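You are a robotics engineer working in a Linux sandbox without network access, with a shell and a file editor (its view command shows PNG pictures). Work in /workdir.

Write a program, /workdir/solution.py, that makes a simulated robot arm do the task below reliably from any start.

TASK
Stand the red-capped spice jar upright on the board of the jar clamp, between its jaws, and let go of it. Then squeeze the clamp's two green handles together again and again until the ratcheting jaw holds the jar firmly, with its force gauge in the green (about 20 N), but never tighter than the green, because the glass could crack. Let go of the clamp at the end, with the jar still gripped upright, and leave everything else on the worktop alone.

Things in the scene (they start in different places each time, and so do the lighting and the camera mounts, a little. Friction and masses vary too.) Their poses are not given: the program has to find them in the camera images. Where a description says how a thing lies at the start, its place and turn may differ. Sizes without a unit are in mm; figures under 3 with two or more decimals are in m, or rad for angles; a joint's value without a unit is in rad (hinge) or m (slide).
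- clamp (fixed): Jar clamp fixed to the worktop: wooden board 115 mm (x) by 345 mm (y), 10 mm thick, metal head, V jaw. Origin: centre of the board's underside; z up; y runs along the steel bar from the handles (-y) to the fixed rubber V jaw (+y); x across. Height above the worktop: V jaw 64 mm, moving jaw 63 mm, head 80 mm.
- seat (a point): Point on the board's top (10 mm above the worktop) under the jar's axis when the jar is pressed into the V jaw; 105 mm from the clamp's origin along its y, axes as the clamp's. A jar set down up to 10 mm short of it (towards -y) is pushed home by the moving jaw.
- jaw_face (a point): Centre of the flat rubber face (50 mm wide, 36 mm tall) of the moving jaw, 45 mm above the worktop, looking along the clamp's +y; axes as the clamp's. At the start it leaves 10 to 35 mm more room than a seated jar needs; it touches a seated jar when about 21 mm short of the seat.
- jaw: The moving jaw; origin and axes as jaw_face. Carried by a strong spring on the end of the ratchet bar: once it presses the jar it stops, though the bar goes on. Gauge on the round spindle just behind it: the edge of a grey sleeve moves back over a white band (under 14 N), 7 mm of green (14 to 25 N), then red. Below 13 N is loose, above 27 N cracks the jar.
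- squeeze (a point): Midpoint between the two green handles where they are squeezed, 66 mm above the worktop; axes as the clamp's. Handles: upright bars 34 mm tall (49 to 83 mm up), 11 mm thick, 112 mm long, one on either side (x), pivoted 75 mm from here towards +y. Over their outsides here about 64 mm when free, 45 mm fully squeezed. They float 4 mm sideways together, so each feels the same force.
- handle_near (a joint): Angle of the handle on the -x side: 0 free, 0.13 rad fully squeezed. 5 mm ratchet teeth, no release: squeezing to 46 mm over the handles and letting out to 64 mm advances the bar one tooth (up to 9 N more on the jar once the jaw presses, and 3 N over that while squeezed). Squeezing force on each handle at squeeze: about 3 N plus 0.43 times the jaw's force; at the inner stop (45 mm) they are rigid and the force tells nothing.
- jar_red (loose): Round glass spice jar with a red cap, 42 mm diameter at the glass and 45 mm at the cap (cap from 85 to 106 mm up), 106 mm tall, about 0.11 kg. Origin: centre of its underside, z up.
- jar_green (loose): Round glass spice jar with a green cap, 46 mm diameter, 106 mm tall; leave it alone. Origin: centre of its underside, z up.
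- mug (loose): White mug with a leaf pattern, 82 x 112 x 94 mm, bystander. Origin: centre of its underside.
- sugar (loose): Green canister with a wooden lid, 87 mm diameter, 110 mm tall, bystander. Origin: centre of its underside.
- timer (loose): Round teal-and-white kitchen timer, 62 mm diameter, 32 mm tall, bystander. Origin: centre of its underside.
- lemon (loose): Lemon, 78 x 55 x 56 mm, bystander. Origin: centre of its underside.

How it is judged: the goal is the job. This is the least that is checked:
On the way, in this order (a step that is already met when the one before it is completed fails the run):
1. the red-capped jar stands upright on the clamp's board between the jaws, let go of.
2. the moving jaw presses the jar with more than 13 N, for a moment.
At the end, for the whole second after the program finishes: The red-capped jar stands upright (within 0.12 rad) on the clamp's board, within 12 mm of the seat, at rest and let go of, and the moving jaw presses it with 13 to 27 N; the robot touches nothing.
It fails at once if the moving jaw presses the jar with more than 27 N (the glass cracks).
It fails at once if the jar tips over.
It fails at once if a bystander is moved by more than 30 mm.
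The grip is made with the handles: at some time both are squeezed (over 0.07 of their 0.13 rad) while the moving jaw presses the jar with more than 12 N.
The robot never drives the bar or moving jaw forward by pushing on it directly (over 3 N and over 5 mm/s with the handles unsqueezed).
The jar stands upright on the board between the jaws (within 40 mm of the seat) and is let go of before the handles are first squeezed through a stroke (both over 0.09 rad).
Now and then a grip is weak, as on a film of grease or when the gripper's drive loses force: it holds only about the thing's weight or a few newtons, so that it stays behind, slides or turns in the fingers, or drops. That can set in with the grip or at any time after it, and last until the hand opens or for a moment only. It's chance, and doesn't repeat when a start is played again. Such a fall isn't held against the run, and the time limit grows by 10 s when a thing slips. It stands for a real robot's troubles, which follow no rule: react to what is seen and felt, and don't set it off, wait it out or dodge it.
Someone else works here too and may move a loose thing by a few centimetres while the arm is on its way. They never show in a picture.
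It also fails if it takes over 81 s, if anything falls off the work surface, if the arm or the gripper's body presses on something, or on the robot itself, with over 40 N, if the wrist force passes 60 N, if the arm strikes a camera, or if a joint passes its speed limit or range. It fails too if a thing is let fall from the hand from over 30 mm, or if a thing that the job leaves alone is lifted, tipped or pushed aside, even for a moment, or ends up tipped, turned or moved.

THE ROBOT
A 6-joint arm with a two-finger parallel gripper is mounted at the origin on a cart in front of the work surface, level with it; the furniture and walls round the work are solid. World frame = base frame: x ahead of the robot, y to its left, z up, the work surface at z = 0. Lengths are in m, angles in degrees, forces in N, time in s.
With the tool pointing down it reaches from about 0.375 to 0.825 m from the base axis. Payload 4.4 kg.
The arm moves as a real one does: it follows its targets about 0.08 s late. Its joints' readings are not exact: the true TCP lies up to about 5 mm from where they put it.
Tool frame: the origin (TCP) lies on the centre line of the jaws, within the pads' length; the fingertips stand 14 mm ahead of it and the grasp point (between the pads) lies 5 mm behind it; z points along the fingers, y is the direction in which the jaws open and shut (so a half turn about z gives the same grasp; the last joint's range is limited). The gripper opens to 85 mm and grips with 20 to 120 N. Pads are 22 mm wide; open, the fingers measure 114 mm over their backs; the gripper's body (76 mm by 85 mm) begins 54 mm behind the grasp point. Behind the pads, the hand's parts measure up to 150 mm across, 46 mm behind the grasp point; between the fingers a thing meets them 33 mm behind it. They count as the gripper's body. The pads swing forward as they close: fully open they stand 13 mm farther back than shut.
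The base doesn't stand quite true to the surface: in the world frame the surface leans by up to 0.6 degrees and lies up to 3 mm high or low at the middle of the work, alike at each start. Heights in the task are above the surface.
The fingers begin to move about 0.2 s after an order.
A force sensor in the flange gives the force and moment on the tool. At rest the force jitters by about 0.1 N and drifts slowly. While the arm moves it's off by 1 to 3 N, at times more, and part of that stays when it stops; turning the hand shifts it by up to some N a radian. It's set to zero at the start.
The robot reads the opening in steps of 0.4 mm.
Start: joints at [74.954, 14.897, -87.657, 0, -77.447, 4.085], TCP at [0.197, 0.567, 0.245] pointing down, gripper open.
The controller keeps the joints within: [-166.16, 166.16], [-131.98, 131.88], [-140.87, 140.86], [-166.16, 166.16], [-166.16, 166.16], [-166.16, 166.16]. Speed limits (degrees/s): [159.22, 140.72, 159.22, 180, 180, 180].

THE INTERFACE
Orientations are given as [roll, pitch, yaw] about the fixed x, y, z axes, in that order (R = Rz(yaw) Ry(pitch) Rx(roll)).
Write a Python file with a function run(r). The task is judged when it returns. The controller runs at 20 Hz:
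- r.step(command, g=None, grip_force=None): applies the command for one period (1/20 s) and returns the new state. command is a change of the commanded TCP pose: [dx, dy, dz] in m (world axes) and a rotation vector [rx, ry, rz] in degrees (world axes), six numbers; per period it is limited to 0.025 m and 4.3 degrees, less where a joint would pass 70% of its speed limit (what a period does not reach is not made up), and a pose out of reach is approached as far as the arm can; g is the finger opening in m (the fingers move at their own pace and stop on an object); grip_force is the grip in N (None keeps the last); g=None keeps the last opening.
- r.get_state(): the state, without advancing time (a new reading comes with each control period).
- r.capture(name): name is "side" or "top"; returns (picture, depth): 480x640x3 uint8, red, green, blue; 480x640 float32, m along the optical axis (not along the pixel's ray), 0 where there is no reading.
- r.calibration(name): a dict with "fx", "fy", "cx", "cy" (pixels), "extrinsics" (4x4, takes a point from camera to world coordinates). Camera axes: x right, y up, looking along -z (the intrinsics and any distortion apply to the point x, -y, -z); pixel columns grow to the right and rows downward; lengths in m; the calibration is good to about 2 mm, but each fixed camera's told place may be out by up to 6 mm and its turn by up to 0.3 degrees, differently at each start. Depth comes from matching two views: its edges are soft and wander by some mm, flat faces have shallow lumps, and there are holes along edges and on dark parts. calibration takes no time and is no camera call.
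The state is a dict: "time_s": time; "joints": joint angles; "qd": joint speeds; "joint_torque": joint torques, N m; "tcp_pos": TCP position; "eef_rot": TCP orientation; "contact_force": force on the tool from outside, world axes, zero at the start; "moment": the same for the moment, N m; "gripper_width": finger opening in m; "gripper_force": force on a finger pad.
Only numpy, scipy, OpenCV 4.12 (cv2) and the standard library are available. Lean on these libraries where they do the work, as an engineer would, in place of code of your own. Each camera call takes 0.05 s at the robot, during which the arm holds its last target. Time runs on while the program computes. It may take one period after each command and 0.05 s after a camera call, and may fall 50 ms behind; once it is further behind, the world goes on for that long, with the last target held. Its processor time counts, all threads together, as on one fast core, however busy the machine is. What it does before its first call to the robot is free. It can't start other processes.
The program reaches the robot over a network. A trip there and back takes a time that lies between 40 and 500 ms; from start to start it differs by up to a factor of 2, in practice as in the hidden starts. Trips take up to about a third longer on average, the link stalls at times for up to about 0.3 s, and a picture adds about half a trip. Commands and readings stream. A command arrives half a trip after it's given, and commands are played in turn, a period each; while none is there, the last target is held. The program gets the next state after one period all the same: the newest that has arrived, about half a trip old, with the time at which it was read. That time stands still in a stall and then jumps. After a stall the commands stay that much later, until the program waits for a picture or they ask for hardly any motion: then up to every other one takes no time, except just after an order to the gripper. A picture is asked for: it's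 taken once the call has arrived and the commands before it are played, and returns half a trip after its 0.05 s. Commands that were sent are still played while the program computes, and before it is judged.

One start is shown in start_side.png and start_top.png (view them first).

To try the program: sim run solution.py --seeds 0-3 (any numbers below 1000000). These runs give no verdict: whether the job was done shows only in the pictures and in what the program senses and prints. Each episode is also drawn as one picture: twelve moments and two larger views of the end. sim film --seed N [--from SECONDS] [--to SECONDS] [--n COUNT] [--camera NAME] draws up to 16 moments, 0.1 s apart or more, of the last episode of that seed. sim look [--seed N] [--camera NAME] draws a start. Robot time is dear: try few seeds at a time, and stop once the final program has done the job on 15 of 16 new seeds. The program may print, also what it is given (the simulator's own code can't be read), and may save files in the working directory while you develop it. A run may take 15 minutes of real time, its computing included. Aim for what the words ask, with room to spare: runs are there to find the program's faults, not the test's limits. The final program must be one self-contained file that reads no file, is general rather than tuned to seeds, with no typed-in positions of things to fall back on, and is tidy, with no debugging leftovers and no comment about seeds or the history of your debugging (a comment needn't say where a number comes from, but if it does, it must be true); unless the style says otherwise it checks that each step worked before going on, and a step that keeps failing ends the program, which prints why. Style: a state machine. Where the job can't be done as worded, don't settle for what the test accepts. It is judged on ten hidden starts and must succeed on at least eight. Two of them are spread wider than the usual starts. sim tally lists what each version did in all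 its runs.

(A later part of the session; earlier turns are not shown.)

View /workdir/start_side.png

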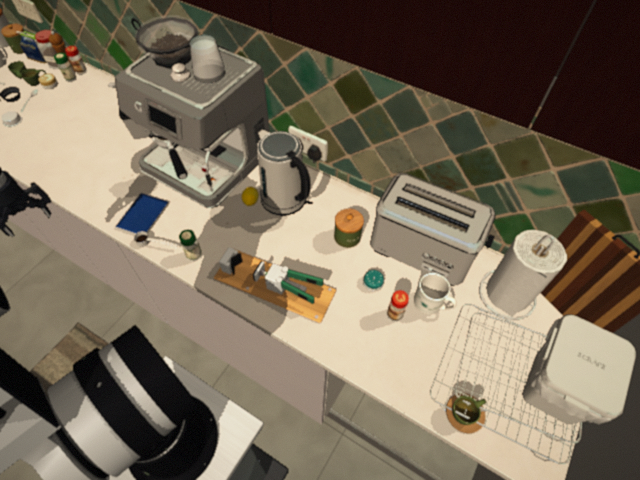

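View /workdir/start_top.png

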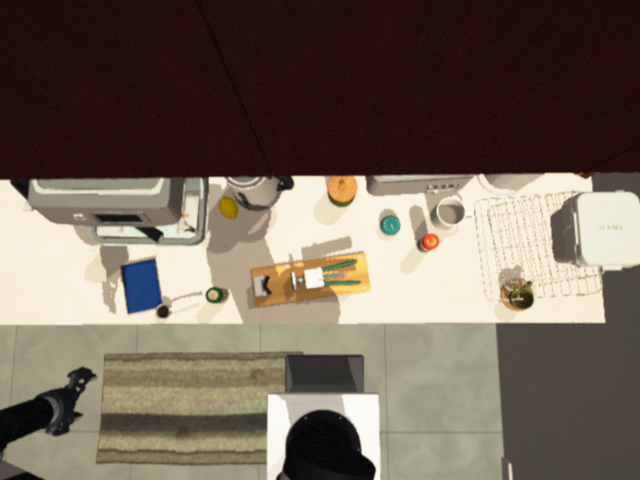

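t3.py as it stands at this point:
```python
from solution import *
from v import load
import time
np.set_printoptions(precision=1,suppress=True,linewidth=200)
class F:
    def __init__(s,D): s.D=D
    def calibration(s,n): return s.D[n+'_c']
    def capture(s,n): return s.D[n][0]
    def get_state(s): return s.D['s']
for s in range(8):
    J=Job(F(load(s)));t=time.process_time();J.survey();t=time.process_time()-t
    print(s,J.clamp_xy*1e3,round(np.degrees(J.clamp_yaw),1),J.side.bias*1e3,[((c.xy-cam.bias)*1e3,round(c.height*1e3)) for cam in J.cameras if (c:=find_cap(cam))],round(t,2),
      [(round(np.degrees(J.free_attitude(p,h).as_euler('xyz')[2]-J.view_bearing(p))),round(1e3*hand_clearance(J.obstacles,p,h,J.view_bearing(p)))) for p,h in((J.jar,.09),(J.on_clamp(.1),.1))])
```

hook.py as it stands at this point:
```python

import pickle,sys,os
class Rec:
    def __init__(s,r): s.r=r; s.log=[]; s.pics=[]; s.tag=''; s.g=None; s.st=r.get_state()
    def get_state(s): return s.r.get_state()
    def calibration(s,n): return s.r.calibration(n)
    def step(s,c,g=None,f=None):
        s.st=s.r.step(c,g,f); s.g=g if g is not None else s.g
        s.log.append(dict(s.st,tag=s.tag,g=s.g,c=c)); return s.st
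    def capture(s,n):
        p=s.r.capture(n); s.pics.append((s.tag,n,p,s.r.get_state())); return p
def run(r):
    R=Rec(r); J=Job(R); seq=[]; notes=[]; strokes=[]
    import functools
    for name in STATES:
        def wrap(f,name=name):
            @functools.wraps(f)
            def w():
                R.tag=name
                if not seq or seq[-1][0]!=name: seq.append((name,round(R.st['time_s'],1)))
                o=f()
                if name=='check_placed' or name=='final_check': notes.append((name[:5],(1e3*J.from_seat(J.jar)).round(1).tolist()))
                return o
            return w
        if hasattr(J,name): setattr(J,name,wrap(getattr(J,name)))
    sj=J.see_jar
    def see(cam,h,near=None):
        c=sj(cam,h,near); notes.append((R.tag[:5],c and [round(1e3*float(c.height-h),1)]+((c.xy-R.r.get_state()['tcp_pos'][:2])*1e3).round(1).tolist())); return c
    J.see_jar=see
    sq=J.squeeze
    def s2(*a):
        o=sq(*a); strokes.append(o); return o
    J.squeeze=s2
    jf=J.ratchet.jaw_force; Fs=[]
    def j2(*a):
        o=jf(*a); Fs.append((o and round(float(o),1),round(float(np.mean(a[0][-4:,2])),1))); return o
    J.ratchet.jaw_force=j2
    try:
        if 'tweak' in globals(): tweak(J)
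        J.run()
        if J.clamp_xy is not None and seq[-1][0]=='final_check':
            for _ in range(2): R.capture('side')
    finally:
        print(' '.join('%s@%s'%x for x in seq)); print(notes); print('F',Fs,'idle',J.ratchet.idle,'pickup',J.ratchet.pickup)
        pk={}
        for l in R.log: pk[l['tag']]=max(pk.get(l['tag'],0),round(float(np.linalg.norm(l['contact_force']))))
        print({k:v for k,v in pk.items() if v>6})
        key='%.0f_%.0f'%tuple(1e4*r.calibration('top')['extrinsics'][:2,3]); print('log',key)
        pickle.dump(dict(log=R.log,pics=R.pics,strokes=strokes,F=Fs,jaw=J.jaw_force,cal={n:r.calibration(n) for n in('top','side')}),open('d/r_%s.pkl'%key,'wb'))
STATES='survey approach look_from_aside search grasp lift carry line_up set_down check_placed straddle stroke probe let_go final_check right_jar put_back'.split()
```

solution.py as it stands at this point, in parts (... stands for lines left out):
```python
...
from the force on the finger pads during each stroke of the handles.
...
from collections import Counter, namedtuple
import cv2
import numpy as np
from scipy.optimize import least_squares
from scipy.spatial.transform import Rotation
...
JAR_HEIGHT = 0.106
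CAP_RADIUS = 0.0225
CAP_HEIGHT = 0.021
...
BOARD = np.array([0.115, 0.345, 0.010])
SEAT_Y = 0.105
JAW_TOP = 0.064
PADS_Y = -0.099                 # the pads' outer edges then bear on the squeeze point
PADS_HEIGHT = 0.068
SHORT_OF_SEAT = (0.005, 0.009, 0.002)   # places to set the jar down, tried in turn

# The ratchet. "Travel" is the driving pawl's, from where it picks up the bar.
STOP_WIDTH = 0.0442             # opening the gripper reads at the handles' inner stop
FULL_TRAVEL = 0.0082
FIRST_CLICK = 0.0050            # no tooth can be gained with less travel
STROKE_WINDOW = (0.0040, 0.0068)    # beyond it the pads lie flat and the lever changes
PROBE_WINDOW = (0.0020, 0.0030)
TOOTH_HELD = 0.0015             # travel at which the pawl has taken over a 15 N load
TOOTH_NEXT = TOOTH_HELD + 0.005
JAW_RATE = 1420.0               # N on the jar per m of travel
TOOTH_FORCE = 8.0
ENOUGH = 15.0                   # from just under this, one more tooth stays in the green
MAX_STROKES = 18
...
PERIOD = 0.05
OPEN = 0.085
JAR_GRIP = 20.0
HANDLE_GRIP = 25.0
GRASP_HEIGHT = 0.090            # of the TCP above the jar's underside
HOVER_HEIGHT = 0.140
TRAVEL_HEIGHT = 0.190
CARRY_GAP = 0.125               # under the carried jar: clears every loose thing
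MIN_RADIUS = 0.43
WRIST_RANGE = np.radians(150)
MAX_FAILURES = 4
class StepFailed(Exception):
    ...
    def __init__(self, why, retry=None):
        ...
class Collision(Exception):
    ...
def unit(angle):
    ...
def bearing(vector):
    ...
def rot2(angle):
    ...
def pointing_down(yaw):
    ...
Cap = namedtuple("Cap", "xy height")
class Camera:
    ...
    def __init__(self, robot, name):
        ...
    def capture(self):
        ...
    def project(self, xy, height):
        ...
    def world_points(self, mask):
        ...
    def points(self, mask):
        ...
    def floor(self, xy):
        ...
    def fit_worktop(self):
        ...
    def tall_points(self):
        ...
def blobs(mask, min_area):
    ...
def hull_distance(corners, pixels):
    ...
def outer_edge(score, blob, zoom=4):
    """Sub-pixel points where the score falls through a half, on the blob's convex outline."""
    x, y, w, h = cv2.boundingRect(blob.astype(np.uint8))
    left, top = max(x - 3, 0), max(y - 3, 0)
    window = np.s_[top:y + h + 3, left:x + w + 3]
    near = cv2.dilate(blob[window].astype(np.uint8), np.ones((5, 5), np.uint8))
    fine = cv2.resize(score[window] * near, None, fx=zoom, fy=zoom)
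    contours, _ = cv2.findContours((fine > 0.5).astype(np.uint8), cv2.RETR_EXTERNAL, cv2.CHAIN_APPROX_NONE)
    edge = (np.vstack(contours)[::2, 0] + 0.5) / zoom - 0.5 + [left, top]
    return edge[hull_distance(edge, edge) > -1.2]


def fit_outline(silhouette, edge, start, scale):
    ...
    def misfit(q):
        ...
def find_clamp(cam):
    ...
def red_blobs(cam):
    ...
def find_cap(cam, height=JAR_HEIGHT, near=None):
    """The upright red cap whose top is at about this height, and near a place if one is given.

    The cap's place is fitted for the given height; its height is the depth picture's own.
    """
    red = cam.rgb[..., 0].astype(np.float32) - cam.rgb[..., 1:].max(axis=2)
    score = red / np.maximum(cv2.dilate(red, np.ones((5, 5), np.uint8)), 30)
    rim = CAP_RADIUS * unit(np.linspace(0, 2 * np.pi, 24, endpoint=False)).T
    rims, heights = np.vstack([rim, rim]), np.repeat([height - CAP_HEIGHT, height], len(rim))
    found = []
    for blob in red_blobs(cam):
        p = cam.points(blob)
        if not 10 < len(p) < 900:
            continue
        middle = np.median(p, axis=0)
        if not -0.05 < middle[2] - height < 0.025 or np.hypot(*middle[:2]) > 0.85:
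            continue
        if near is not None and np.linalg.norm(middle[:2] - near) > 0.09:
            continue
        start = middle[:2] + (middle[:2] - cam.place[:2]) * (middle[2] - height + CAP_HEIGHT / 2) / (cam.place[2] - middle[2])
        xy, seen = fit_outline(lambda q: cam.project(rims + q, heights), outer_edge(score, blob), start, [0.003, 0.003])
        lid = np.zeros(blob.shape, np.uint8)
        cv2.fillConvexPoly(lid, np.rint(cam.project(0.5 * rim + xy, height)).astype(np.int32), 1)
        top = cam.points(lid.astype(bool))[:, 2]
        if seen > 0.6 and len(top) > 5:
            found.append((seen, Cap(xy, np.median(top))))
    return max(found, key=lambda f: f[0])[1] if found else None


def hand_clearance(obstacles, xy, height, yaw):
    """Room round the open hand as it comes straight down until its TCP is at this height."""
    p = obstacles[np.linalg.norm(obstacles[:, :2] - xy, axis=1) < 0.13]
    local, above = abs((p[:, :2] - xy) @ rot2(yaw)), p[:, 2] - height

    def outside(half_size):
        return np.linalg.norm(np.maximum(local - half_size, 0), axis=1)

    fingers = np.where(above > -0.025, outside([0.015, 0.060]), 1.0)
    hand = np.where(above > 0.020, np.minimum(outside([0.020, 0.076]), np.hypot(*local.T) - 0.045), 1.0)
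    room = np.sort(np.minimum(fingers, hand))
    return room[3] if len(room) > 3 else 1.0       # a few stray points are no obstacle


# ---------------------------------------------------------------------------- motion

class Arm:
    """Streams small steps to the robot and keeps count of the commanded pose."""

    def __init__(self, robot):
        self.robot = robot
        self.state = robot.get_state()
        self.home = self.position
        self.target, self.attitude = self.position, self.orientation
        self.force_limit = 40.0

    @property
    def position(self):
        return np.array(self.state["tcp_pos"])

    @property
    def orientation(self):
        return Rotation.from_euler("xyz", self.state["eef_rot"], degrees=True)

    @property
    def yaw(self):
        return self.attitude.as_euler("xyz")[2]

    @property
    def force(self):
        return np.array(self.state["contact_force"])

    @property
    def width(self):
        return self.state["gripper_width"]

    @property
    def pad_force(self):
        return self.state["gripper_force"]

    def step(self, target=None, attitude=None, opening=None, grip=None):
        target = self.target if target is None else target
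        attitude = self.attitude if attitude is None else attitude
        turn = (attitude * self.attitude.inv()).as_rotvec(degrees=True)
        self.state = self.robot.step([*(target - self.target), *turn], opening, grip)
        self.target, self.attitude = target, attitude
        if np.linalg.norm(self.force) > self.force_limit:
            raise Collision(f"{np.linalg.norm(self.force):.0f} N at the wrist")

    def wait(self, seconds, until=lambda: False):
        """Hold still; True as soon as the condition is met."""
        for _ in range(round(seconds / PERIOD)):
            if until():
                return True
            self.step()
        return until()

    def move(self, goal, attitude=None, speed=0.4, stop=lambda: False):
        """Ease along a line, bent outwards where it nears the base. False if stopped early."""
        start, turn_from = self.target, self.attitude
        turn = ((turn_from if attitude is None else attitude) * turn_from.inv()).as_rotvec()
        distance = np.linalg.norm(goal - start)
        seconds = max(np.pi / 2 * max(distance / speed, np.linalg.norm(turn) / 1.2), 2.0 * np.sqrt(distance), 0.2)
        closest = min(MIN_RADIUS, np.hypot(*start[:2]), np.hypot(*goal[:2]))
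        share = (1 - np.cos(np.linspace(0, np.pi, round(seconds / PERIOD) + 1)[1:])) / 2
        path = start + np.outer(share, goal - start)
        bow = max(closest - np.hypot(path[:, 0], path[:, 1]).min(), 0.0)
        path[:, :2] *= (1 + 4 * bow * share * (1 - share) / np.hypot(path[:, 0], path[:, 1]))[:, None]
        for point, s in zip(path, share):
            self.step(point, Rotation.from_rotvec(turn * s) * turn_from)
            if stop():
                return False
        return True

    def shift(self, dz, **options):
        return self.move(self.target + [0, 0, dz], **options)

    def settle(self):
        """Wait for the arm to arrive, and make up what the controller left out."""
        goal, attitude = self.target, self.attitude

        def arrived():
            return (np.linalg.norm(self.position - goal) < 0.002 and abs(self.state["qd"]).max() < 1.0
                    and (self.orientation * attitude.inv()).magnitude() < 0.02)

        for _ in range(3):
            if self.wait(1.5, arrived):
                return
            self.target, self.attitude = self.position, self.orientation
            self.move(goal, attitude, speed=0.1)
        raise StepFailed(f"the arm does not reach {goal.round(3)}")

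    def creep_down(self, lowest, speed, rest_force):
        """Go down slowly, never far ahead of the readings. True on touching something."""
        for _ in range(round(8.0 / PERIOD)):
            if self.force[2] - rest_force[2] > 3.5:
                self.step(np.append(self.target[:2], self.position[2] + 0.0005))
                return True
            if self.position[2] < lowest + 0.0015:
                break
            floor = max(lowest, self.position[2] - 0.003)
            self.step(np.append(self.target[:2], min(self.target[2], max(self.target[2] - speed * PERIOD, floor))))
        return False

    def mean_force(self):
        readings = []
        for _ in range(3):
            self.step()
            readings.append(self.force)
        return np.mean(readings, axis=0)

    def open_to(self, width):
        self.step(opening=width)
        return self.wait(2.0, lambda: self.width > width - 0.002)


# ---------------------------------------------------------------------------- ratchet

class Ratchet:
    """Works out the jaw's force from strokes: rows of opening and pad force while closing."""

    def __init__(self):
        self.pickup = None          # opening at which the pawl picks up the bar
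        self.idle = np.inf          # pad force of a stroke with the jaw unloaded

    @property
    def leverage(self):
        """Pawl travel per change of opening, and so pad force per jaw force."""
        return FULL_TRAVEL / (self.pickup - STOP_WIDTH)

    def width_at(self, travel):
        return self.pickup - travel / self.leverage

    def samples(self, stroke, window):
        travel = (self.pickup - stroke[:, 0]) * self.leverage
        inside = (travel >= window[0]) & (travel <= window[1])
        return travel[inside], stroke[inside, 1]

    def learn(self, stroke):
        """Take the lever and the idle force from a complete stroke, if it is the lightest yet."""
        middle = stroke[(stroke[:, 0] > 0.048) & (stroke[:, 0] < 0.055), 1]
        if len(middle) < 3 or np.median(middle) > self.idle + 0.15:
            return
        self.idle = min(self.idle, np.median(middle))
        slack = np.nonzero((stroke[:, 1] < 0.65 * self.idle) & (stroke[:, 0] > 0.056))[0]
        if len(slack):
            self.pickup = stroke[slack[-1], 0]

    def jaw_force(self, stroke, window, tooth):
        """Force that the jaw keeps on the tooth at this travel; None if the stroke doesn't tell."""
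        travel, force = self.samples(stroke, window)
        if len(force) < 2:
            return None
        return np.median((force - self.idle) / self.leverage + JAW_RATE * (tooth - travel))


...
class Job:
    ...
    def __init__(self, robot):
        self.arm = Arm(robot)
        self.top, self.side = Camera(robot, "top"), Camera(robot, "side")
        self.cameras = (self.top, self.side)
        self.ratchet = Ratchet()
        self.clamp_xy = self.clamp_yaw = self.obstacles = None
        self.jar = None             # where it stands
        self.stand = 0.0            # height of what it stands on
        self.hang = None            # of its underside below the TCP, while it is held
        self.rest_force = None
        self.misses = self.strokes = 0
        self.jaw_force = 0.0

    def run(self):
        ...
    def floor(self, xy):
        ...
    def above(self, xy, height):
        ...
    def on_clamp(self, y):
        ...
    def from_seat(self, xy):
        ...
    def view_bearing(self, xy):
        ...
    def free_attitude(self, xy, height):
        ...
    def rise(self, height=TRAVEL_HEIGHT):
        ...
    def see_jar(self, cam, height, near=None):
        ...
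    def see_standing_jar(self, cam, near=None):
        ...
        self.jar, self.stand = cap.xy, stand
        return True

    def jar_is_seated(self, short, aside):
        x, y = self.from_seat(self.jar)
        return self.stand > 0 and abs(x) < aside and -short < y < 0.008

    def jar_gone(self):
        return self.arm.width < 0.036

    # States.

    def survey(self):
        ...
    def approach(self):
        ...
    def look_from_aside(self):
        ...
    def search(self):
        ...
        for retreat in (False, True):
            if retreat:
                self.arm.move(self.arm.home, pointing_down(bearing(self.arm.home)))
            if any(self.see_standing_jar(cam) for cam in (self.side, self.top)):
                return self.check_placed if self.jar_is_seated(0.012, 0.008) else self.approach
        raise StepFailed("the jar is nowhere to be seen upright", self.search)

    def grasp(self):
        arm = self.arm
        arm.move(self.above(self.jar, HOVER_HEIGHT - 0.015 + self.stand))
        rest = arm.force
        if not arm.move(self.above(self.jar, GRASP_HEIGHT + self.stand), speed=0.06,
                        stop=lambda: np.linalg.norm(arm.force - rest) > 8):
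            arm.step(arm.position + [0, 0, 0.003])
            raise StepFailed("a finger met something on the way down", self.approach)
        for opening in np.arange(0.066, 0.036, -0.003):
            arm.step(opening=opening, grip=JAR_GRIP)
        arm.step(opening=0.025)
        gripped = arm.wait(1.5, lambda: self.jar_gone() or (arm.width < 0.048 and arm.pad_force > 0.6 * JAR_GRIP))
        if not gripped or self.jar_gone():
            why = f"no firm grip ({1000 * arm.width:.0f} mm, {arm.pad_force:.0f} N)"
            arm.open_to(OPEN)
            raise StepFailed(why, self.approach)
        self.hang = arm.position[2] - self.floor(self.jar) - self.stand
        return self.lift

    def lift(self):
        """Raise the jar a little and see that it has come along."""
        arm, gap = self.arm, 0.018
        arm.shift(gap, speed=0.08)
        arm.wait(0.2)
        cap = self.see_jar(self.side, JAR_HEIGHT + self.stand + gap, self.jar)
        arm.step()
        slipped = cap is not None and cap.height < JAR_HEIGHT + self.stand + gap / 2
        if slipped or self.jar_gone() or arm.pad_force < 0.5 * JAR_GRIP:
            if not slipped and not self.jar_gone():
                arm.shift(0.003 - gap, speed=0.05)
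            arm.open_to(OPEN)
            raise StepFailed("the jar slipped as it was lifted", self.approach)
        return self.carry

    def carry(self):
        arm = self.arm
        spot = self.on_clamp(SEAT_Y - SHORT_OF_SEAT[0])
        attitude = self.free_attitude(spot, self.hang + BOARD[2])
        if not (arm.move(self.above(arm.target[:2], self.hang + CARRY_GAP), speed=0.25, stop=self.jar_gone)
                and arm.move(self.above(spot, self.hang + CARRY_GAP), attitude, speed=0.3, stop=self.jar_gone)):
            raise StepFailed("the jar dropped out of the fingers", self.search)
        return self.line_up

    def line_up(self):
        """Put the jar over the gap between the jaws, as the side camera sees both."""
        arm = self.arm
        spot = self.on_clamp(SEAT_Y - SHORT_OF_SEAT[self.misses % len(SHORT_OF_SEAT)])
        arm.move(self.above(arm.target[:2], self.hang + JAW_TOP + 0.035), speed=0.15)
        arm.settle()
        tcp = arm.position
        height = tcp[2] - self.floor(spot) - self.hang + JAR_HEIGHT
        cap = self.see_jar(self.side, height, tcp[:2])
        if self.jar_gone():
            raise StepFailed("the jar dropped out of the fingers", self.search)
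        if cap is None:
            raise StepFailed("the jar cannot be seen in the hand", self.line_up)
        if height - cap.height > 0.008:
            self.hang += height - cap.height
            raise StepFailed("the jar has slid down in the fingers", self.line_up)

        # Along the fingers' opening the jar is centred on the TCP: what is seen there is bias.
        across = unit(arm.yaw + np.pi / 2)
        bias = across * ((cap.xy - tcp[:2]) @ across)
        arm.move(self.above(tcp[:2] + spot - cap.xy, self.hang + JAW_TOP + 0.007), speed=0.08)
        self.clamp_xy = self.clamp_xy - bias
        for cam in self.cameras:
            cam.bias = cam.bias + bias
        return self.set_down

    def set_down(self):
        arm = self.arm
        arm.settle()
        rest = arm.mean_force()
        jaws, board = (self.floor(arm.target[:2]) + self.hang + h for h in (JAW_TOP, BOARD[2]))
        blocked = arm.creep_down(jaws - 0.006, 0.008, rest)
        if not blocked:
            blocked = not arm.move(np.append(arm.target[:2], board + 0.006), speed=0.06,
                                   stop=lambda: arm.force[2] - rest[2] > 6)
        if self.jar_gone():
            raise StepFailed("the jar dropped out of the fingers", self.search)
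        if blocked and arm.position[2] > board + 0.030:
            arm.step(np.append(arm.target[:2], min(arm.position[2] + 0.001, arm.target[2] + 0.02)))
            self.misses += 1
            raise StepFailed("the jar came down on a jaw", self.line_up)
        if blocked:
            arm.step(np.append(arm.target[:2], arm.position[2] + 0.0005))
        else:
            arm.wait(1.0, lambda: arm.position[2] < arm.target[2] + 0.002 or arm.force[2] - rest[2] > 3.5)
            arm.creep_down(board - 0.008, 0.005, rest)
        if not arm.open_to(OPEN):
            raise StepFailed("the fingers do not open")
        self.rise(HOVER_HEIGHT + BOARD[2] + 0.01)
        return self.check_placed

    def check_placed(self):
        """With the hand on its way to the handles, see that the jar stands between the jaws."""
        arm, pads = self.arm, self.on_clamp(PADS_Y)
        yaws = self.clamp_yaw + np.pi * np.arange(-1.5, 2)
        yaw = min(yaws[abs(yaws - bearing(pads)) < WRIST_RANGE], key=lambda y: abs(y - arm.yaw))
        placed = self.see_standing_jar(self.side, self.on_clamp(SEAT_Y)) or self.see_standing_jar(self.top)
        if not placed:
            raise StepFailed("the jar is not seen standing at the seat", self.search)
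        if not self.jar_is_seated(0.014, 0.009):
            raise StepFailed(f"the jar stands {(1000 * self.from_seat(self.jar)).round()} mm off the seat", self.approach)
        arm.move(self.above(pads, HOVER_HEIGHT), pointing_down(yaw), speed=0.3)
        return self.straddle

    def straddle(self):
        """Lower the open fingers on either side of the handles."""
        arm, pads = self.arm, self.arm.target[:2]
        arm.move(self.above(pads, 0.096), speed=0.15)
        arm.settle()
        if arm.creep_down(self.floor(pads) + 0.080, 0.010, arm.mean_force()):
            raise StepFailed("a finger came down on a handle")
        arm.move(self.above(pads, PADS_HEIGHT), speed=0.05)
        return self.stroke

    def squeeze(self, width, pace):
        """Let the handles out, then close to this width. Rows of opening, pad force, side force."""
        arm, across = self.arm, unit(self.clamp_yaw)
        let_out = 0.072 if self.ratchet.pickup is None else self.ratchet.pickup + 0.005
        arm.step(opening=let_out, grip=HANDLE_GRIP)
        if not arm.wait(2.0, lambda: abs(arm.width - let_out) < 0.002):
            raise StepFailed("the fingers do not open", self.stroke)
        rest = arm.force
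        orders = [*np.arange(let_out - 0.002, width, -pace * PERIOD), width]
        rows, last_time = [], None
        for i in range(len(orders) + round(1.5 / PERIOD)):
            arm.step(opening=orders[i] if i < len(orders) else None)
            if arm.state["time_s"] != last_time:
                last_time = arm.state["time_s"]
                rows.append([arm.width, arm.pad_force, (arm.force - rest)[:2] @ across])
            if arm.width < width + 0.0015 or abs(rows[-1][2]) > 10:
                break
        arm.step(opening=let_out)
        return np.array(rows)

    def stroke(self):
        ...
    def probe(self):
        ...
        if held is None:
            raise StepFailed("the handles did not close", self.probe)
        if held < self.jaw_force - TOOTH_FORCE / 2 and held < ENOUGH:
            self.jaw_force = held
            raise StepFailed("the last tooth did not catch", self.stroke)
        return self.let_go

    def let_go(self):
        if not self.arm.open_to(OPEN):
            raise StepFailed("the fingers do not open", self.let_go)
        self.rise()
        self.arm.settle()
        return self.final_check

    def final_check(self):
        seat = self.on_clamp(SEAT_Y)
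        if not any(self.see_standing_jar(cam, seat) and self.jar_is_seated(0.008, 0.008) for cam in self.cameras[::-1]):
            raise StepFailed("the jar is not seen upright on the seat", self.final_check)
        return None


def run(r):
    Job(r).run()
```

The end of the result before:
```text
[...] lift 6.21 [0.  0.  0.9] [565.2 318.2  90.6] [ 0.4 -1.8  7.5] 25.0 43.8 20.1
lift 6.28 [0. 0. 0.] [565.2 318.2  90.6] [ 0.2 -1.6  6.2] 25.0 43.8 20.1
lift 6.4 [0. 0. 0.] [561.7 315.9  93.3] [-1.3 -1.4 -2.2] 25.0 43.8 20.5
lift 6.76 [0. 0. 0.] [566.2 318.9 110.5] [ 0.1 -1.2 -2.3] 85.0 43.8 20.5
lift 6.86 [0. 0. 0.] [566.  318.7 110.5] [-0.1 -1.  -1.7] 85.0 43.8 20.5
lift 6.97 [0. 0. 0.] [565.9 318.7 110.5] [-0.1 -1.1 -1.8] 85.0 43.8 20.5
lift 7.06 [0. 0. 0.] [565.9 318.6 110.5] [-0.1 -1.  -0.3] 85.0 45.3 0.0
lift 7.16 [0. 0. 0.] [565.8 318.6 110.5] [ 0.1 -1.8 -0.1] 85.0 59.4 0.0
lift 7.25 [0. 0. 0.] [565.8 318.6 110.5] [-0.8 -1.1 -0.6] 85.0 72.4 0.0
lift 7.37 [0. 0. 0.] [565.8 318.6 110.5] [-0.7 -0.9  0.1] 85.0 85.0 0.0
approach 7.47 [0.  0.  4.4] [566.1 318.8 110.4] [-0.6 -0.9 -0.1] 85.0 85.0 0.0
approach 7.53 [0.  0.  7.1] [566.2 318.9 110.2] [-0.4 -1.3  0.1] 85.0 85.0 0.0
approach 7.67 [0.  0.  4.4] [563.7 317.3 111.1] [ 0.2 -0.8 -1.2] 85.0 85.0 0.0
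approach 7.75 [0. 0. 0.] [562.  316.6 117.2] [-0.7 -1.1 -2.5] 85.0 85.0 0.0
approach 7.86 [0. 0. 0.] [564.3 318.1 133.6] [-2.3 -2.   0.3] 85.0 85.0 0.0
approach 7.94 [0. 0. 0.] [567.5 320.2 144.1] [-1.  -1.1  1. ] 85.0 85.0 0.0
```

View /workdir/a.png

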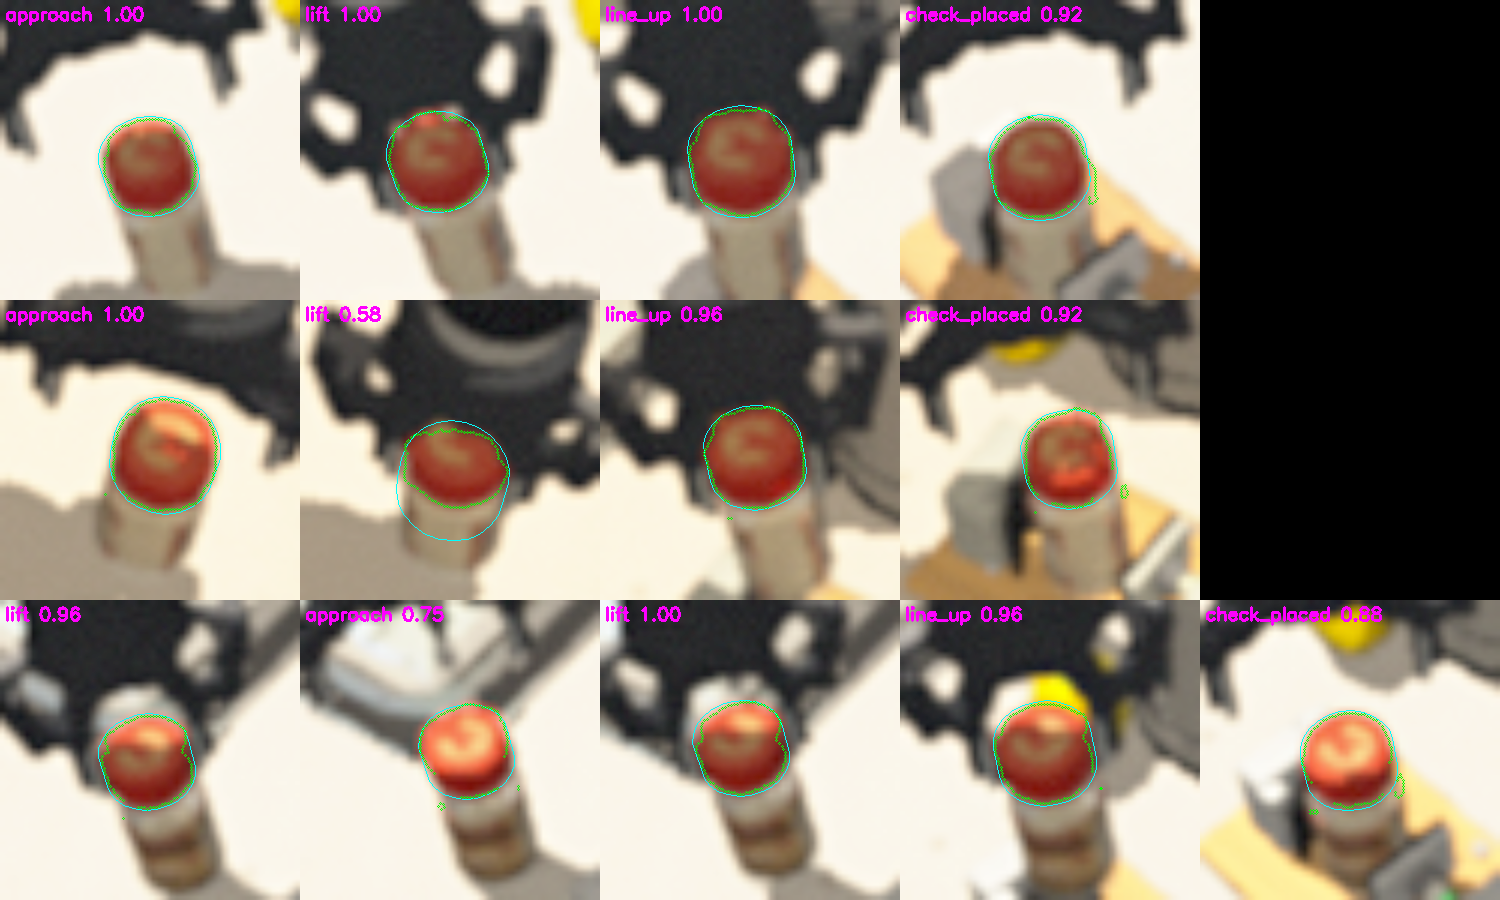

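```bash
cd /workdir; python3 - <<'E'
import re
s=open('solution.py').read()
def rep(a,b):
    global s
    assert s.count(a)==1,(s.count(a),a); s=s.replace(a,b)
def between(a,b,new):
    global s
    i=s.index(a); j=s.index(b,i); s=s[:i]+new+s[j:]
rep("FULL_TRAVEL = 0.0082\n","DEEP_WIDTH = 0.0450             # ordered for a stroke: past the click, short of the stop\nPICKUP_FORCE = 2.0              # on a pad: more than the handles' spring, less than the bar's drag\nFULL_TRAVEL = 0.0080\n")
rep("    near = cv2.dilate(blob[window].astype(np.uint8), np.ones((5, 5), np.uint8))","    near = cv2.dilate(blob[window].astype(np.uint8), np.ones((3, 3), np.uint8))")
rep("    edge = (np.vstack(contours)[::2, 0] + 0.5)","    longest = max(map(len, contours))\n    edge = (np.vstack([c for c in contours if len(c) > longest / 4])[::2, 0] + 0.5)")
between("        start = middle[:2] + (middle","        lid = np.zeros",'''        if score[blob].max() < 0.6:
            continue

        def silhouette(xy):
            return cam.project(rims + xy, heights)

        # The hand may hide the cap's far side, so the near side is fitted first.
        edge = outer_edge(score, blob)
        xy = cam.place[:2] + (middle[:2] - cam.place[:2]) * (cam.place[2] - height + 0.005) / (cam.place[2] - middle[2])
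        upward = edge @ np.subtract(*cam.project(np.array([xy, xy]), np.array([height, 0.0])))
        xy, _ = fit_outline(silhouette, edge[upward < np.quantile(upward, 0.6)], xy, [0.003, 0.003])
        xy, seen = fit_outline(silhouette, edge, xy, [0.003, 0.003])
''')
rep("if seen > 0.6 and len(top) > 5:","if seen > 0.45 and len(top) > 5:")
rep("np.rint(cam.project(0.5 * rim + xy, height))","np.rint(cam.project(0.55 * rim + xy, height))")
rep("        seconds = max(np.pi / 2 * max(distance / speed, np.linalg.norm(turn) / 1.2), 2.0 * np.sqrt(distance), 0.2)","        seconds = max(1.875 * max(distance / speed, np.linalg.norm(turn) / 1.3), 3.0 * np.sqrt(distance), 0.2)")
rep("        share = (1 - np.cos(np.linspace(0, np.pi, round(seconds / PERIOD) + 1)[1:])) / 2\n","        t = np.linspace(0, 1, round(seconds / PERIOD) + 1)[1:]\n        share = t ** 3 * (10 - 15 * t + 6 * t ** 2)\n")
rep("attitude=None, speed=0.4,","attitude=None, speed=0.45,")
rep("    def settle(self):","    def settle(self, within=0.002):")
rep("< 0.002 and abs(self.state","< within and abs(self.state")
rep("self.force_limit = 40.0","self.force_limit = 50.0")
between("    def learn(self, stroke):","    def jaw_force(",'''    def learn(self, stroke, centred):
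        """Take the idle force and the lever from a stroke in which the pawl drove the bar."""
        width, force = stroke[:, 0], stroke[:, 1]
        first = np.argmax(force > PICKUP_FORCE)
        if first == 0 or not 0.058 < width[first] < 0.071:
            return
        middle = force[(width > 0.048) & (width < 0.056)]
        if len(middle) >= 4 and np.median(middle) > PICKUP_FORCE:
            self.idle = min(self.idle, np.median(middle))
        if centred and len(self.pickups) < 3 and width[first - 1] - width[first] < 0.002:
            self.pickups.append(np.interp(PICKUP_FORCE, force[first - 1:first + 1], width[first - 1:first + 1]))

''')
between("        self.pickup = None ","    @property\n    def leverage",'''        self.pickups = []
        self.idle = 3.6             # pad force of a stroke with the jaw unloaded: an upper bound at first

    @property
    def pickup(self):
        """Opening at which the pawl picks up the bar."""
        return np.median(self.pickups or [0.064])

''')
rep("        self.rest_force = None\n","        self.cap_offset = None      # of the cap from the TCP, as seen before the lift\n")
rep("    def jar_gone(self):",'''    def see_held_cap(self, base):
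        """The cap as the side camera sees it, and the TCP meanwhile; `base` is the TCP's z with the jar on the worktop."""
        arm = self.arm
        arm.settle(0.004)
        before = arm.position
        cap = self.see_jar(self.side, before[2] - base + JAR_HEIGHT, before[:2])
        arm.step()
        return cap, (before + arm.position) / 2

    def correct_bias(self, cap, tcp):
        """Along the fingers' opening the held cap is centred on the TCP: any offset seen is bias."""
        across = unit(self.arm.yaw + np.pi / 2)
        bias = across * ((cap.xy - tcp[:2]) @ across)
        self.clamp_xy, self.jar = self.clamp_xy - bias, self.jar - bias
        for cam in self.cameras:
            cam.bias = cam.bias + bias
        return cap._replace(xy=cap.xy - bias)

    def close_on_jar(self):
        """Grip the cap. Returns how far that pushed it sideways."""
        arm = self.arm
        arm.settle()
        for opening in np.arange(0.060, 0.036, -0.004):
            arm.step(opening=opening, grip=JAR_GRIP)
        arm.step(opening=0.025)
        gripped = arm.wait(1.5, lambda: self.jar_gone() or (arm.width < 0.048 and arm.pad_force > 0.6 * JAR_GRIP))
        if not gripped or self.jar_gone():
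            why = f"no firm grip ({1000 * arm.width:.0f} mm, {arm.pad_force:.0f} N)"
            arm.open_to(OPEN)
            raise StepFailed(why, self.approach)
        self.hang = arm.position[2] - self.floor(self.jar) - self.stand
        cap, tcp = self.see_held_cap(self.floor(self.jar) + self.hang)
        if cap is None:
            self.cap_offset = None
            return 0.0
        cap = self.correct_bias(cap, tcp)
        self.cap_offset = cap.xy - tcp[:2]
        return abs((cap.xy - self.jar) @ unit(arm.yaw + np.pi / 2))

    def jar_gone(self):''')
between("    def grasp(self):","    def carry(self):",'''    def grasp(self):
        arm = self.arm
        arm.move(self.above(self.jar, HOVER_HEIGHT - 0.015 + self.stand))
        rest = arm.force
        if not arm.move(self.above(self.jar, GRASP_HEIGHT + self.stand), speed=0.07,
                        stop=lambda: np.linalg.norm(arm.force - rest) > 8):
            arm.step(arm.position + [0, 0, 0.003])
            raise StepFailed("a finger met something on the way down", self.approach)
        return self.centre_grip if self.close_on_jar() > 0.002 else self.lift

    def centre_grip(self):
        """A jar that one pad met first is wedged in crooked: let it stand, and grip it squarely."""
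        arm = self.arm
        arm.open_to(0.070)
        arm.wait(0.2)
        if not self.see_standing_jar(self.side, self.jar):
            arm.open_to(OPEN)
            raise StepFailed("the jar is not seen between the fingers", self.approach)
        arm.move(np.append(self.jar, arm.target[2]), speed=0.03)
        self.close_on_jar()
        return self.lift

    def lift(self):
        """Raise the jar a little and see that it has come along."""
        arm, gap = self.arm, 0.016
        arm.shift(gap, speed=0.06)
        cap, tcp = self.see_held_cap(self.floor(self.jar) + self.hang)
        slid = 0.0
        if cap is not None and self.cap_offset is not None:
            ray = np.append(cap.xy, JAR_HEIGHT) - self.side.place
            slid = (cap.xy - tcp[:2] - self.cap_offset) @ ray[:2] * ray[2] / (ray[:2] @ ray[:2])
        if slid > 0.006 or self.jar_gone() or arm.pad_force < 0.5 * JAR_GRIP:
            why = f"the grip is weak ({arm.pad_force:.0f} N, the jar slid {1000 * slid:.0f} mm)"
            if not self.jar_gone():
                arm.shift(-np.clip(gap - slid - 0.004, 0, gap), speed=0.04)
            arm.open_to(OPEN)
            raise StepFailed(why, self.approach)
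        return self.carry

''')
between("        arm.settle()\n        tcp = arm.position","        return self.set_down",'''        base = self.floor(spot) + self.hang
        cap, tcp = self.see_held_cap(base)
        if self.jar_gone():
            raise StepFailed("the jar dropped out of the fingers", self.search)
        if cap is None:
            raise StepFailed("the jar cannot be seen in the hand", self.line_up)
        slid = tcp[2] - base + JAR_HEIGHT - cap.height
        if slid > 0.010:
            self.hang += slid
            raise StepFailed("the jar has slid down in the fingers", self.line_up)
        goal = tcp[:2] + spot - cap.xy
        self.correct_bias(cap, tcp)
        arm.move(self.above(goal, self.hang + JAW_TOP + 0.007), speed=0.07)
''')
rep("        arm.move(self.above(pads, PADS_HEIGHT), speed=0.05)\n","        arm.move(self.above(pads, PADS_HEIGHT), speed=0.05)\n        arm.settle()\n")
between("        let_out = 0.072 if","    def let_go(self):",'''        let_out = self.ratchet.pickup + 0.007
        arm.step(opening=let_out, grip=HANDLE_GRIP)
        if not arm.wait(2.0, lambda: abs(arm.width - let_out) < 0.002):
            raise StepFailed("the fingers do not open", self.stroke)
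        orders = [*np.arange(let_out - 0.003, width, -pace * PERIOD), width]
        rows, last_time = [], None
        for i in range(len(orders) + round(1.2 / PERIOD)):
            arm.step(opening=orders[i] if i < len(orders) else None)
            if arm.state["time_s"] != last_time:
                last_time = arm.state["time_s"]
                rows.append([arm.width, arm.pad_force, arm.force[:2] @ across])
            if arm.width < width + 0.0018 or abs(rows[-1][2] - rows[0][2]) > 12:
                break
        arm.step(opening=let_out)
        rows = np.array(rows)
        rows[:, 2] -= np.median(rows[:6, 2])
        return rows

    def stroke(self):
        """One squeeze of the handles, with the hand following them if they bear on one finger."""
        arm, ratchet = self.arm, self.ratchet
        if self.strokes >= MAX_STROKES:
            raise StepFailed("the jaw does not tighten")
        self.strokes += 1
        rows = self.squeeze(DEEP_WIDTH, 0.016)
        _, pad_force, side_force = rows[-6:].mean(axis=0)
        centred = abs(side_force) < max(0.55 * pad_force, 1.5)
        ratchet.learn(rows, centred)
        if not centred:
            sideways = np.clip(0.0006 * side_force, -0.004, 0.004) * unit(self.clamp_yaw)
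            arm.move(arm.target + np.append(sideways, 0))
            arm.settle(0.001)
        if rows[:, 0].min() > ratchet.width_at(FIRST_CLICK):
            raise StepFailed("the handles did not close", self.stroke)
        self.expected = ratchet.jaw_force(rows, STROKE_WINDOW, TOOTH_NEXT)
        if self.expected is None or self.expected > ENOUGH - 2.0:
            return self.probe
        return self.stroke

    def probe(self):
        """Squeeze short of a tooth to feel what the ratchet really holds."""
        rows = self.squeeze(self.ratchet.width_at(PROBE_WINDOW[1]) - 0.0005, 0.008)
        held = self.ratchet.jaw_force(rows, PROBE_WINDOW, TOOTH_HELD)
        if held is None:
            raise StepFailed("the handles did not close", self.probe)
        caught = self.expected is not None and held > self.expected - TOOTH_FORCE / 2
        self.jaw_force = (held + self.expected) / 2 if caught else held
        return self.let_go if self.jaw_force >= ENOUGH else self.stroke

''')
rep("        self.jaw_force = 0.0\n","        self.expected = None        # jaw force, if the last stroke's tooth has caught\n        self.jaw_force = None\n")
rep("PROBE_WINDOW = (0.0020, 0.0030)","PROBE_WINDOW = (0.0017, 0.0030)")
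rep("arm.move(self.above(spot, self.hang + CARRY_GAP), attitude, speed=0.3,","arm.move(self.above(spot, self.hang + CARRY_GAP), attitude, speed=0.35,")
rep("pointing_down(yaw), speed=0.3)","pointing_down(yaw))")
rep("def run(r):\n","def run(r):\n    cv2.setNumThreads(1)\n")
open('solution.py','w').write(s)
h=open('hook.py').read()
h=h.replace("            for _ in range(2): R.capture('side')","            R.tag='truth'; print('end',R.st['time_s']); J.arm.move(np.r_[.5*unit(-.8),.22]); J.arm.wait(.1); R.capture('top')").replace("grasp lift","grasp centre_grip lift")
h=h.replace("J.ratchet.pickup)","np.round(J.ratchet.pickups,4))").replace("print(notes)","print(notes, 'widths',sorted({round(l['gripper_width']*1e3,1) for l in R.log if l['tag']=='carry'}))")
open('hook.py','w').write(h)
E
python3 caps.py 4266_252 4263_145 4128_71 | grep lift; python3 t3.py; cat solution.py hook.py > dev.py; sim run dev.py --seeds 0-3
```

```text
4266_252 lift 1.00 6.08 [506.8 241.2 111.2] (array([500.7, 246.9]), 128)
4263_145 lift 0.58 7.8 [ 447.9 -280.5  109.3] (array([ 449.4, -279.8]), 134)
4128_71 lift 1.00 6.67 [566.1 318.8 110.1] (array([559.8, 319.8]), 114)
4128_71 lift 1.00 11.05 [573.1 314.6 112.6] (array([573. , 322.5]), 122)
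0 [477.7 -35.9] -16.8 [-5.5  0.4] [(array([506. , 241.8]), 102), (array([505.9, 240.7]), 105)] 0.48 [(0, 1000), (0, 60)]
1 [570.9  74.7] -1.5 [ 1.9 -5.9] [(array([ 446.2, -282.3]), 104), (array([ 448.3, -280.1]), 107)] 0.32 [(0, 1000), (0, 53)]
2 [533.7  73.7] -14.0 [0.4 3.3] [(array([547.9, 324.3]), 100), (array([549.9, 326.7]), 100)] 0.36 [(0, 27), (0, 66)]
3 [ 604.5 -103.1] 7.6 [-0.1  0.4] [(array([ 424. , -421.2]), 103), (array([ 425.9, -417.2]), 101)] 0.3 [(0, 1000), (0, 33)]
4 [592.1 -68. ] -14.5 [ 1.  -1.4] [(array([ 516.1, -398.1]), 99), (array([ 521.1, -397.6]), 105)] 0.52 [(0, 58), (0, 50)]
5 [461. -89.] -7.4 [-0.7 -0.3] [(array([526.8, 293.9]), 100), (array([527.7, 298.7]), 102)] 0.6 [(0, 45), (0, 53)]
6 [ 527.5 -115. ] -4.3 [1.8 2.1] [(array([512.9, 335.6]), 104), (array([516.2, 338.4]), 104)] 0.31 [(0, 30), (0, 41)]
7 [518.8 117. ] -9.3 [-3.6  0.7] [(array([ 437. , -394.7]), 107), (array([ 439.5, -390.1]), 105)] 0.57 [(0, 1000), (0, 45)]
seed 0: ran (50.91 s, 0.34 s of it while the program computed)
  peaks (forces smoothed over 0.04 s; joint_speed as a share of its limit): {'wrist_N': 35.6, 'joint_speed': 0.43}
  printed:
    Done: the jaw holds the jar with about 15.8 N after 4 strokes.
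    end 47.0833
    survey@0.0 approach@0.0 grasp@3.0 centre_grip@6.2 lift@9.6 carry@10.8 line_up@13.1 set_down@15.6 check_placed@23.7 straddle@25.5 stroke@31.8 probe@42.2 let_go@44.7 final_check@47.1
    [('appro', [-1.1, 0.0, -1.7]), ('grasp', [2.8, -1.6, 4.0]), ('centr', [-4.9, 3.0, -1.7]), ('centr', [-1.6, 0.9, 0.8]), ('lift', [-2.6, 0.2, 0.3]), ('line_', [-1.4, 1.0, 1.6]), ('check', [4.2, 2.1, 4.4]), ('check', [-2.0, -6.6]), ('final', [6.2, 61.0, 198.2]), ('final', [-2.1, -1.7])] widths [43.8]
    F [(1.1, -0.5), (1.7, -0.1), (8.8, 0.0), (16.2, -0.8), (15.3, -0.3)] idle 3.1600405455901637 pickup [0.0638 0.0638 0.064 ]
    {'carry': 7, 'set_down': 35, 'stroke': 26, 'probe': 26, 'let_go': 21}
    log 4266_252
seed 1: stopped at 6.17 s: the force at the wrist passed 60 N (6.17 s, 0.22 s of it while the program computed)
  peaks (forces smoothed over 0.04 s; joint_speed as a share of its limit): {'wrist_N': 72.26, 'joint_speed': 0.42}
  printed:
    survey@0.0 approach@0.0 grasp@4.6
    [('appro', [1.2, 6.2, -17.4])] widths []
    F [] idle 3.6 pickup []
    {'approach': 8, 'grasp': 8}
seed 2: ran (52.99 s, 0.71 s of it while the program computed)
  peaks (forces smoothed over 0.04 s; joint_speed as a share of its limit): {'wrist_N': 30.44, 'joint_speed': 0.4}; upsets: ['jar_red was moved 19 mm at 2.5 s']
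  printed:
    Done: the jaw holds the jar with about 20.6 N after 6 strokes.
    end 49.1583
    survey@0.0 approach@0.0 grasp@4.3 centre_grip@7.1 lift@9.5 carry@10.7 line_up@12.8 set_down@15.0 check_placed@22.6 straddle@24.1 stroke@29.6 probe@44.5 let_go@46.9 final_check@49.2
    [('appro', [-4.1, 18.5, -5.9]), ('appro', [-4.5, -1.7, -1.5]), ('grasp', [-3.5, 2.0, -0.5]), ('centr', [-2.8, -2.1, 0.9]), ('centr', [-1.3, -1.4, -0.8]), ('lift', [-5.5, -0.2, -1.2]), ('line_', [3.7, -4.9, 0.6]), ('check', [3.8, -0.4, 1.2]), ('check', [-0.7, -5.8]), ('final', [6.8, 53.6, 205.1]), ('final', [-1.1, 2.0])] widths [43.8]
    F [(2.3, -0.1), (2.2, -0.2), (2.6, -0.3), (5.2, -0.5), (12.3, -1.2), (21.3, -2.0), (19.9, -3.7)] idle 3.3245093968275796 pickup [0.0632 0.0632 0.0635]
    {'centre_grip': 7, 'lift': 7, 'set_down': 18, 'stroke': 31, 'probe': 29, 'let_go': 26}
    log 4128_71
seed 3: stopped at 10.02 s: the force at the wrist passed 60 N (10.02 s, 0.45 s of it while the program computed)
  peaks (forces smoothed over 0.04 s; joint_speed as a share of its limit): {'wrist_N': 62.71, 'joint_speed': 0.42}; upsets: ['jar_red was moved 25 mm at 3.8 s']
  printed:
    survey@0.0 approach@0.0 look_from_aside@6.1 grasp@8.8
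    [('appro', [-1.8, -0.1, -21.4]), ('appro', [16.3, 11.5, -49.5]), ('look_', [-3.3, 8.5, -149.1])] widths []
    F [] idle 3.6 pickup []
    {}
seed 0 drawn, picture: /workdir/pics/film_20_0.png
seed 1 drawn, picture: /workdir/pics/film_20_1.png
seed 2 drawn, picture: /workdir/pics/film_20_2.png
seed 3 drawn, picture: /workdir/pics/film_20_3.png
4 run
```

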